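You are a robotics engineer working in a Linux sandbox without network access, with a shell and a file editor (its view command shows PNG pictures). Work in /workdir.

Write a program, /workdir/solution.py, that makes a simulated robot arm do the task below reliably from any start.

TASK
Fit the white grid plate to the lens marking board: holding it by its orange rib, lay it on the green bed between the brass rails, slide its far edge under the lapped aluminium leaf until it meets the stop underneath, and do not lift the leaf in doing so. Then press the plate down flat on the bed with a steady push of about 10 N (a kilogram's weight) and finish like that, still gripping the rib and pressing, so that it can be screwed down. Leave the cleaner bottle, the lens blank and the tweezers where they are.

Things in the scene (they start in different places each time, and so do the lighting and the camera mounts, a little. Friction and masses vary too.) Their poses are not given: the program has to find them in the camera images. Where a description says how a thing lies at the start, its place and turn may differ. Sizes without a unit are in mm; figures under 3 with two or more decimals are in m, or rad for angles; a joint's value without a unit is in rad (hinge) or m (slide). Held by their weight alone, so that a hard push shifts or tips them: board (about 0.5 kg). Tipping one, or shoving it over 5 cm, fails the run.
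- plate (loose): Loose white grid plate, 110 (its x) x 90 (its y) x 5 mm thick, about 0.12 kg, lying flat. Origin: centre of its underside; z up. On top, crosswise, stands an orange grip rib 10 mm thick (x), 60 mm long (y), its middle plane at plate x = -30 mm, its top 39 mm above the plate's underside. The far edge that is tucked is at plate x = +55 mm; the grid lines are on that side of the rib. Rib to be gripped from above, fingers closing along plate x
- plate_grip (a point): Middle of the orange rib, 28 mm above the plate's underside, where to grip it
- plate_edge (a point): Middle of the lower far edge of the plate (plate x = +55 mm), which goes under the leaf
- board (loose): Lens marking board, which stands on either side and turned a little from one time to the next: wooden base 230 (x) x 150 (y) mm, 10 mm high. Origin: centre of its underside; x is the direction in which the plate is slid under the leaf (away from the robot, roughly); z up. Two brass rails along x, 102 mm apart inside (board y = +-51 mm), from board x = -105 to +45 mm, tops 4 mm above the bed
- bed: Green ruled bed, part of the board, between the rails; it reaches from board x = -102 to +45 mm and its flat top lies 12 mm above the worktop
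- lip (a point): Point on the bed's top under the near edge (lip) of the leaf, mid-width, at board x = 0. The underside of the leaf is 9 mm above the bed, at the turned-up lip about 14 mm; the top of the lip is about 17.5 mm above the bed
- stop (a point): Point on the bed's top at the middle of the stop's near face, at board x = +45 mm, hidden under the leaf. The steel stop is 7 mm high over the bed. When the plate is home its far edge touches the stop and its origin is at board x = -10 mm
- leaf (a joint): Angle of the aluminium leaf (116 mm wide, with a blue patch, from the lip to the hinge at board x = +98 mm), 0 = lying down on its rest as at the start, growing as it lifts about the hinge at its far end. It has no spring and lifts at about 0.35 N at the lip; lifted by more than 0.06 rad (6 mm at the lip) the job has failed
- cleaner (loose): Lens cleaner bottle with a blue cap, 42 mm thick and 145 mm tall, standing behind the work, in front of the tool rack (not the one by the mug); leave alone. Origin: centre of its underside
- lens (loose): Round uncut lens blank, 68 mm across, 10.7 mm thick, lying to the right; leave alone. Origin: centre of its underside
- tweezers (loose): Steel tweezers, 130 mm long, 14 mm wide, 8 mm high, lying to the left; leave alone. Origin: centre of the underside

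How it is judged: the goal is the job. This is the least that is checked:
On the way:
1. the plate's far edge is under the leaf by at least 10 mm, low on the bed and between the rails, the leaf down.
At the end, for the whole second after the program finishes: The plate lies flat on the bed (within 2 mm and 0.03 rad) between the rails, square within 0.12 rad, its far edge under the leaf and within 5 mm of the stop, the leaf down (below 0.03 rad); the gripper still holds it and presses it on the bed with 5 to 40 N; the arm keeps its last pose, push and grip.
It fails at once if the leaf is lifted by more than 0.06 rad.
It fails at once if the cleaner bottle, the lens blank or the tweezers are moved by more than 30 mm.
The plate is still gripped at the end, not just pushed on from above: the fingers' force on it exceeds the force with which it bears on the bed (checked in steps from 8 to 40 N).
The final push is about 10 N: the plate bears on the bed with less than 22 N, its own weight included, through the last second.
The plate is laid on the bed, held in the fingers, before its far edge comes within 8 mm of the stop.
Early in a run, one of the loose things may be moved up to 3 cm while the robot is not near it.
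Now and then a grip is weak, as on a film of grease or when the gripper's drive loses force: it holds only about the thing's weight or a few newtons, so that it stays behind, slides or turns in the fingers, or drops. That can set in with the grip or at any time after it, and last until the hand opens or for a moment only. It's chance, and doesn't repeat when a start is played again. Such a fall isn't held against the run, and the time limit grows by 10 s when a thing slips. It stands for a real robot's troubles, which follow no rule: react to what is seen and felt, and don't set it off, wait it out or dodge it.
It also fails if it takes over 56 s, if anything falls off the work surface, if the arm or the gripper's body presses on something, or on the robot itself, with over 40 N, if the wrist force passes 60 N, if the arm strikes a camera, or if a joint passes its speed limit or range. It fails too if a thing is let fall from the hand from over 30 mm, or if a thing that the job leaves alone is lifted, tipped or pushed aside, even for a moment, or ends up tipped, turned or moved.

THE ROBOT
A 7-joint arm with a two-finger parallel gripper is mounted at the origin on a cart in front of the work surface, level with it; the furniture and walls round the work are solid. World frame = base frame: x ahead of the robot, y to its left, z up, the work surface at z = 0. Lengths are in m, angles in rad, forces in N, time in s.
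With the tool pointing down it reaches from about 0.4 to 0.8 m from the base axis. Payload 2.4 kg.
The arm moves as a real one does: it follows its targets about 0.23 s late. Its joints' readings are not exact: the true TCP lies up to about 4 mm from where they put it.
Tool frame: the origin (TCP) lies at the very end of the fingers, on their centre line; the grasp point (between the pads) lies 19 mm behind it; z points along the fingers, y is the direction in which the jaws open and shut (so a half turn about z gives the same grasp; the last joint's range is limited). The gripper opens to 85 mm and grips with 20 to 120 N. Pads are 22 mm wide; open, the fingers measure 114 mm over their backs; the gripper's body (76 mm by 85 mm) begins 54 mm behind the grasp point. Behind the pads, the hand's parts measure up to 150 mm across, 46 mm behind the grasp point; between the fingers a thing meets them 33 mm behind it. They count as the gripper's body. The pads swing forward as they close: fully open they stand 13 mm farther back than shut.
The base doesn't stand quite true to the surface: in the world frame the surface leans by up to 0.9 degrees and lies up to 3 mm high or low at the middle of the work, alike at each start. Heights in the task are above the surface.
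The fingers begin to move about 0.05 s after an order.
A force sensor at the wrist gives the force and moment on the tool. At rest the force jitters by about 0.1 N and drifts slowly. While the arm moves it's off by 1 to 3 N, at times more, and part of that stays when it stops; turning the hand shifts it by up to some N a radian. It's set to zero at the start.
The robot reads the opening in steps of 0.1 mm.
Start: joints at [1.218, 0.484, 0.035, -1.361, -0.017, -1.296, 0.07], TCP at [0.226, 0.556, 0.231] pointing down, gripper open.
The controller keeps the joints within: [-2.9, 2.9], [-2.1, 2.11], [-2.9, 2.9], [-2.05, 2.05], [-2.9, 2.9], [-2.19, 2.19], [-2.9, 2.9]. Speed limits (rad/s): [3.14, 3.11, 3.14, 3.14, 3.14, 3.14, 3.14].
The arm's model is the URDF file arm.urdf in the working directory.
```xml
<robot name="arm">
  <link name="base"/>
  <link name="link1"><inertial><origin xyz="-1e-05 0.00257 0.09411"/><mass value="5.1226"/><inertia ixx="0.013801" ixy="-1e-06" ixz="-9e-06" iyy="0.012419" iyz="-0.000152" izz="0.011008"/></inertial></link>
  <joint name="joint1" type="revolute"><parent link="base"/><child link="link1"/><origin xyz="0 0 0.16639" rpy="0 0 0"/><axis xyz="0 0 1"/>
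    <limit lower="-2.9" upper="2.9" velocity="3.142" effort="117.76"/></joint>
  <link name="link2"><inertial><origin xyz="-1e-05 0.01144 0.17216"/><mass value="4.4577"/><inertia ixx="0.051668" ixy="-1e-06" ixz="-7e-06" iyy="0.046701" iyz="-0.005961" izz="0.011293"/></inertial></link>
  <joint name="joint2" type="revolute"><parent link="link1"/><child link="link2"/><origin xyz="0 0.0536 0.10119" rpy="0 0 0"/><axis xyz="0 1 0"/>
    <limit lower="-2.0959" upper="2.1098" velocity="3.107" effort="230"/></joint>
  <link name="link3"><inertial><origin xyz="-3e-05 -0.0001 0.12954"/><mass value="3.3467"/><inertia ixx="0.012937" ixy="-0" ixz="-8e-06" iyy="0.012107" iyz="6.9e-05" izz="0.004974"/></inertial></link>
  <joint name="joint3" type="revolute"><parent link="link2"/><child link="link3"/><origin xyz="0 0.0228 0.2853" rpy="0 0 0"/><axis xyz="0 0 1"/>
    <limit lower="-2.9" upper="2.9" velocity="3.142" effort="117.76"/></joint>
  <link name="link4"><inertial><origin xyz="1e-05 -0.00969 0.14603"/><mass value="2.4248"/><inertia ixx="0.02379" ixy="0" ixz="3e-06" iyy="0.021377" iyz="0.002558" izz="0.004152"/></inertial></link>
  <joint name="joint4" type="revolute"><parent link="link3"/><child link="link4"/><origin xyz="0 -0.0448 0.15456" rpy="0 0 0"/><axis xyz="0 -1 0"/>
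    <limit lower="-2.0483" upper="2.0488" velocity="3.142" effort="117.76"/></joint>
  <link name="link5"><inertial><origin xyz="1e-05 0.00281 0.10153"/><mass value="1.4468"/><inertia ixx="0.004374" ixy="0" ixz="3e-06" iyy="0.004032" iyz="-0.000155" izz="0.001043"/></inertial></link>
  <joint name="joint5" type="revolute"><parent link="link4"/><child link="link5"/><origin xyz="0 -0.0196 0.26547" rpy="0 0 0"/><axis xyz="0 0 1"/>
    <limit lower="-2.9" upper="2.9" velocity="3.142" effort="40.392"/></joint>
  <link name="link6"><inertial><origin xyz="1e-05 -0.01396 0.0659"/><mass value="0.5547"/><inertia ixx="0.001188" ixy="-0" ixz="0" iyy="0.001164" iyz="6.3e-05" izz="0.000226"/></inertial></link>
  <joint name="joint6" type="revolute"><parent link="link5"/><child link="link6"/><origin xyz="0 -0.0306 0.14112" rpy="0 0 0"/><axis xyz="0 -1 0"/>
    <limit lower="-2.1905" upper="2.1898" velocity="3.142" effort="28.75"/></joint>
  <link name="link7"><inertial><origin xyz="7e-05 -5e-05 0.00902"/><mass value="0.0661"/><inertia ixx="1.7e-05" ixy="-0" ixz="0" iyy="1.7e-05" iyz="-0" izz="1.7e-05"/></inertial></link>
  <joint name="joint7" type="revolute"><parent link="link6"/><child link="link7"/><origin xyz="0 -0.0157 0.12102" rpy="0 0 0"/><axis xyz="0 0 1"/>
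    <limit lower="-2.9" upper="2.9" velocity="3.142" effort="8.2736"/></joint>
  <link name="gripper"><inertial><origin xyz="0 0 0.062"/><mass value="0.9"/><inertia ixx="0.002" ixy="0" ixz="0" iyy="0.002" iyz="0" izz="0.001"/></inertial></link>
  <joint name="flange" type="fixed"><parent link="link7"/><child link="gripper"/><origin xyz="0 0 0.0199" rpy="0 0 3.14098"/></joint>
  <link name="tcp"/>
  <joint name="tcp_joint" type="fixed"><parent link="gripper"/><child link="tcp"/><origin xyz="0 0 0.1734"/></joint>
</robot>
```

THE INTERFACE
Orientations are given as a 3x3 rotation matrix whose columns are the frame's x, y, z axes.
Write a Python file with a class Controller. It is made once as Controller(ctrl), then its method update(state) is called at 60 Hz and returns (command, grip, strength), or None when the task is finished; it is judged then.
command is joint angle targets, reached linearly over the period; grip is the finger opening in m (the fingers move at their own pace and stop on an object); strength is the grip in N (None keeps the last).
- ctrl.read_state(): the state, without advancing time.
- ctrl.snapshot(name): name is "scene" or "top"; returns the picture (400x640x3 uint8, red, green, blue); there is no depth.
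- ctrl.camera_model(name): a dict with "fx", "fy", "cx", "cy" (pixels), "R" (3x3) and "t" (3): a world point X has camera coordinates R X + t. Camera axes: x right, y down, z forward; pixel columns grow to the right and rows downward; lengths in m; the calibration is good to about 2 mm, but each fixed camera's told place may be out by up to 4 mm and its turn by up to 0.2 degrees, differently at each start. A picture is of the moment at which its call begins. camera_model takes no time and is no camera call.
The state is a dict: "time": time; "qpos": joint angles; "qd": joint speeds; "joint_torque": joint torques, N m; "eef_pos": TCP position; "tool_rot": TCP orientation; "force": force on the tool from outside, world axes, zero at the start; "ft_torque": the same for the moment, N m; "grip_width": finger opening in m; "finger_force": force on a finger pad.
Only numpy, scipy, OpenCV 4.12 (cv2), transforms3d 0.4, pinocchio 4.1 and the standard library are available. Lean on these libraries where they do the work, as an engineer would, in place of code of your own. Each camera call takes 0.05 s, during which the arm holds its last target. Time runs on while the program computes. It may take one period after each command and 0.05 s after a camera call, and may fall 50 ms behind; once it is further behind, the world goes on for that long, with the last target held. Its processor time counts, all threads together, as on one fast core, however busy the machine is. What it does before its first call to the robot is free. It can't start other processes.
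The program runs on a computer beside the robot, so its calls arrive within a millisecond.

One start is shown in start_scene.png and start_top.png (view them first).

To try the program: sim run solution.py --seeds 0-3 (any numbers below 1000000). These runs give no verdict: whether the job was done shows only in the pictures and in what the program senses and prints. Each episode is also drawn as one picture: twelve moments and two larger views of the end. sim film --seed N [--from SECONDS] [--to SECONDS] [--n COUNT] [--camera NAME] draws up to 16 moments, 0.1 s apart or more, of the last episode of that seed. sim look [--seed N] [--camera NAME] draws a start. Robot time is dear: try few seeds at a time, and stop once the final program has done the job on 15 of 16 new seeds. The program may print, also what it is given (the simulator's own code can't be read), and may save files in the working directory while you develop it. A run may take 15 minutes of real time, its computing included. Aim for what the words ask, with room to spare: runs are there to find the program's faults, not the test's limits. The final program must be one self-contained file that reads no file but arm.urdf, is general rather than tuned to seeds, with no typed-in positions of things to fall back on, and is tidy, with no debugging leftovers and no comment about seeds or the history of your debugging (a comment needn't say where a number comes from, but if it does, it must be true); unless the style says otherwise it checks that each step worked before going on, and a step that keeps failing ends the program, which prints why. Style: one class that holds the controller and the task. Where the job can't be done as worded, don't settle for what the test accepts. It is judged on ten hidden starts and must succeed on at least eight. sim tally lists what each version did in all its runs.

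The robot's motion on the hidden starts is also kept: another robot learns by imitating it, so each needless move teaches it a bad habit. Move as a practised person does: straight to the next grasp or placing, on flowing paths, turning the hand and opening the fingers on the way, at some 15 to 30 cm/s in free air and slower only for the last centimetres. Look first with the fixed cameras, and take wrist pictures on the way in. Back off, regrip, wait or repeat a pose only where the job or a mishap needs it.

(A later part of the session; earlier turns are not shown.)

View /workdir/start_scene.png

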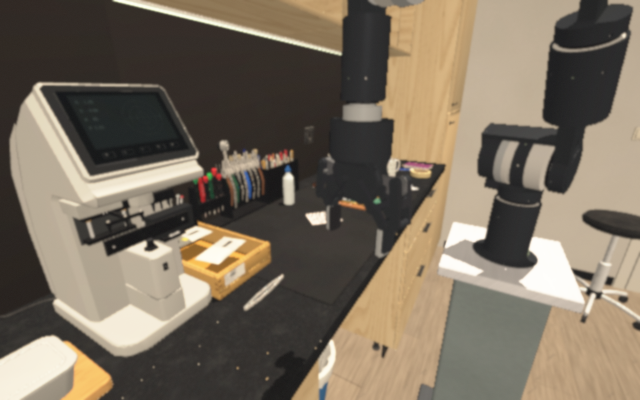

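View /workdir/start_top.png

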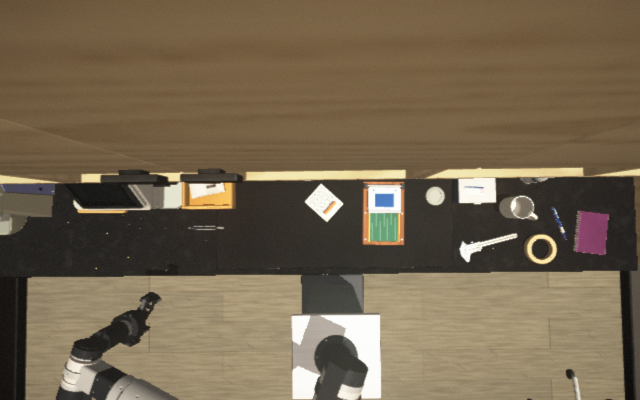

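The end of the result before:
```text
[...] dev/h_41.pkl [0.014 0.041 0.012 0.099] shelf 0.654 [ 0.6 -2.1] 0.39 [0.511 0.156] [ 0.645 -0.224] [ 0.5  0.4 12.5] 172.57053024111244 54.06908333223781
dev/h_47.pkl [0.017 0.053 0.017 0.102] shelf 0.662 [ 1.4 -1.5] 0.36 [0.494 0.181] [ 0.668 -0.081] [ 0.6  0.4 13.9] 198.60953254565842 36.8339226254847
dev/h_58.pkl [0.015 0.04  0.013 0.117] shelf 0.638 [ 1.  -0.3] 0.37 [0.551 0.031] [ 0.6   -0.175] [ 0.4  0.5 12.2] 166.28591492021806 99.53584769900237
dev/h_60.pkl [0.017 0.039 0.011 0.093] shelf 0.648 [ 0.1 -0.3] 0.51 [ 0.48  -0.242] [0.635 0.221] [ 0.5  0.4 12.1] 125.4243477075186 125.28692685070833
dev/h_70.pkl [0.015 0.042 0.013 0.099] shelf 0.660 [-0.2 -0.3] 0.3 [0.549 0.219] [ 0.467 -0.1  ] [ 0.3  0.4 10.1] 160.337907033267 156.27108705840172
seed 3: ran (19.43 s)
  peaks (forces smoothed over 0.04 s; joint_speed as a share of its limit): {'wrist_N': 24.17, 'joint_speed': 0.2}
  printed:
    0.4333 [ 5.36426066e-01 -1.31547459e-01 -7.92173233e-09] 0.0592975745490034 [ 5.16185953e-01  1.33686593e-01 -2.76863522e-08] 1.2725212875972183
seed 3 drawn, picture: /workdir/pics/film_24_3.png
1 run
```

View /workdir/pics/film_24_3.png

```bash
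cd /workdir; python -c "import matplotlib" ; cat > dev/plot.py <<'E'
import sys,pickle,numpy as np,cv2,pinocchio as pin
def load(f):
    log,pics=pickle.load(open(f,'rb'))[:2]
    D={k:np.array([l[0][k] for l in log]) for k in log[0][0]};D['p']=np.array([l[1] for l in log]);D['qc']=np.array([l[2] for l in log]);D['tag']=[l[3] for l in log]
    return D,pics
def plot(t,rows,tags=None,W=1800,H=210):
    out=[];cols=[(0,0,220),(0,150,0),(220,0,0),(0,0,0),(200,0,200),(0,160,200),(150,150,0)]
    for name,Y in rows:
        Y=np.array(Y).reshape(len(t),-1);im=np.full((H,W,3),255,'u1');lo,hi=Y.min(),Y.max()+1e-9
        X=(t-t[0])/(t[-1]-t[0])*(W-70)+60
        fy=lambda y:H-15-(y-lo)/(hi-lo)*(H-30)
        for v in np.linspace(lo,hi,5):cv2.line(im,(60,int(fy(v))),(W,int(fy(v))),(225,)*3);cv2.putText(im,'%.3g'%v,(0,int(fy(v))+4),0,.42,0)
        for s in np.arange(np.ceil(t[0]),t[-1],.5):
            x=int(np.interp(s,t,X));cv2.line(im,(x,0),(x,H),(225,)*3);cv2.putText(im,'%g'%s,(x,H-2),0,.35,0)
        for k in range(Y.shape[1]):cv2.polylines(im,[(np.c_[X,fy(Y[:,k])]*16).astype('i4')],False,cols[k],1,cv2.LINE_AA,4)
        if tags and not out:
            for i in range(1,len(t)):
                if tags[i]!=tags[i-1]:cv2.putText(im,'|'+tags[i],(int(X[i]),28+12*(i%3)),0,.45,0)
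        cv2.putText(im,name,(70,12),0,.5,0);out.append(im)
    cv2.imwrite('dev/o.png',np.vstack(out))
if __name__=='__main__':
    D,_=load(sys.argv[1]);a,b=(map(float,sys.argv[2:4]) if len(sys.argv)>2 else (0,99));m=(D['time']>=a)&(D['time']<=b)
    tg=[x for x,k in zip(D['tag'],m) if k];D={k:v[m] for k,v in D.items() if k!='tag'}
    plot(D['time'],[('z mm cmd/act',np.c_[D['p'][:,2],D['eef_pos'][:,2]]*1e3),('cmd-act mm',(D['p'][:,:3]-D['eef_pos'])*1e3),('F',D['force']),('M',D['ft_torque']),('width',np.minimum(D['grip_width']*1e3,14)),('ff',D['finger_force']),('speed',np.linalg.norm(np.gradient(D['eef_pos'],D['time'],axis=0),axis=1)),('tilt',D['p'][:,4:6])],tg)
E
python dev/plot.py dev/e_0.pkl; cp dev/o.png dev/o1.png; python dev/plot.py dev/e_0.pkl 10 20
```

View /workdir/dev/o1.png

View /workdir/dev/o.png

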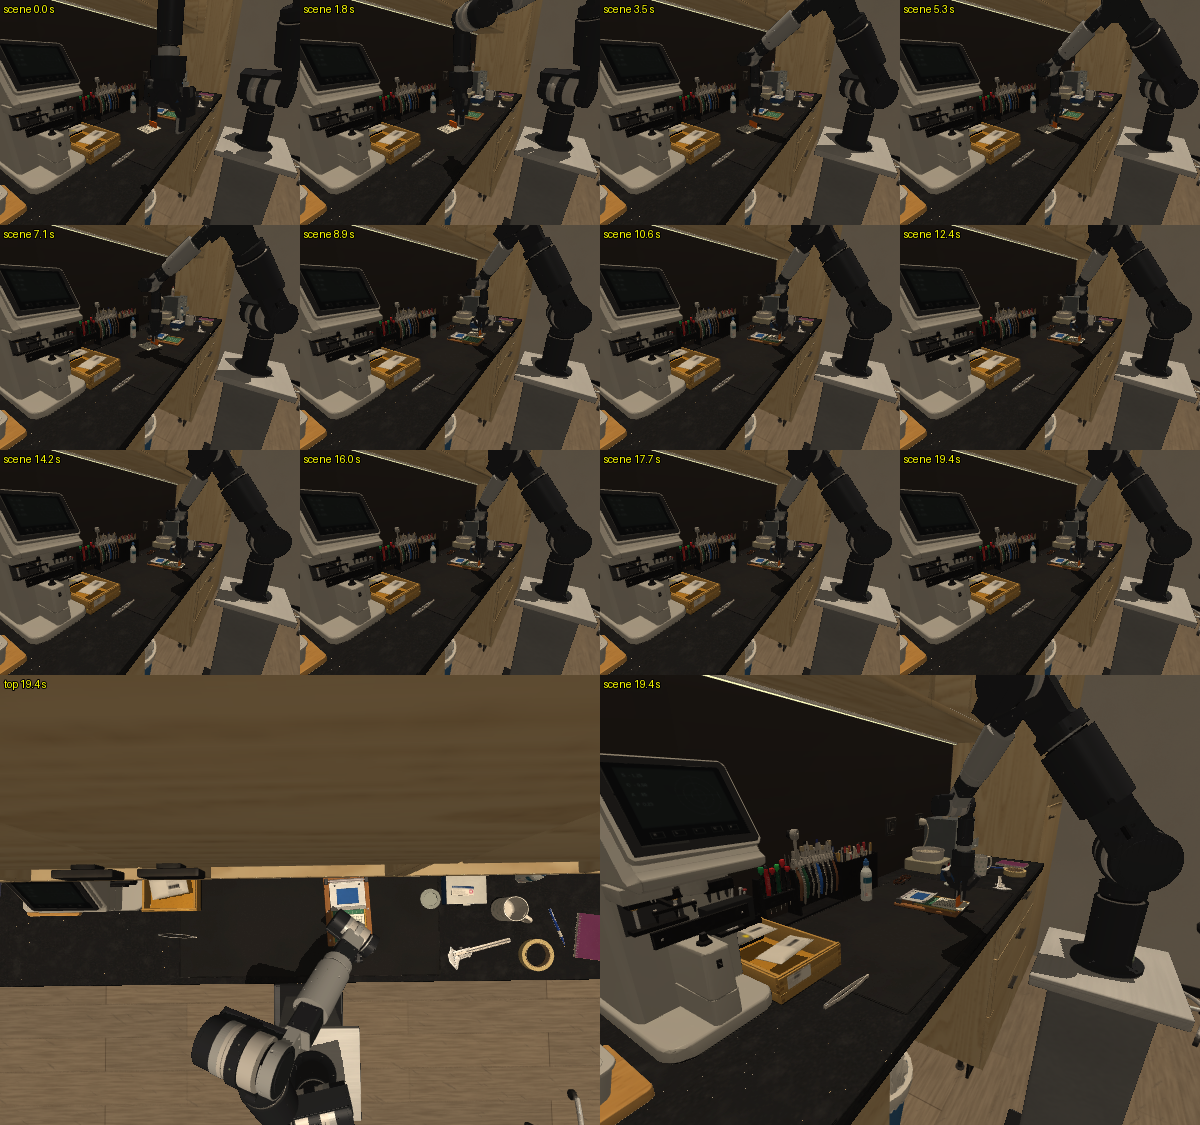

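```text
Traceback (most recent call last):
  File "<string>", line 1, in <module>
    import matplotlib
ModuleNotFoundError: No module named 'matplotlib'
```

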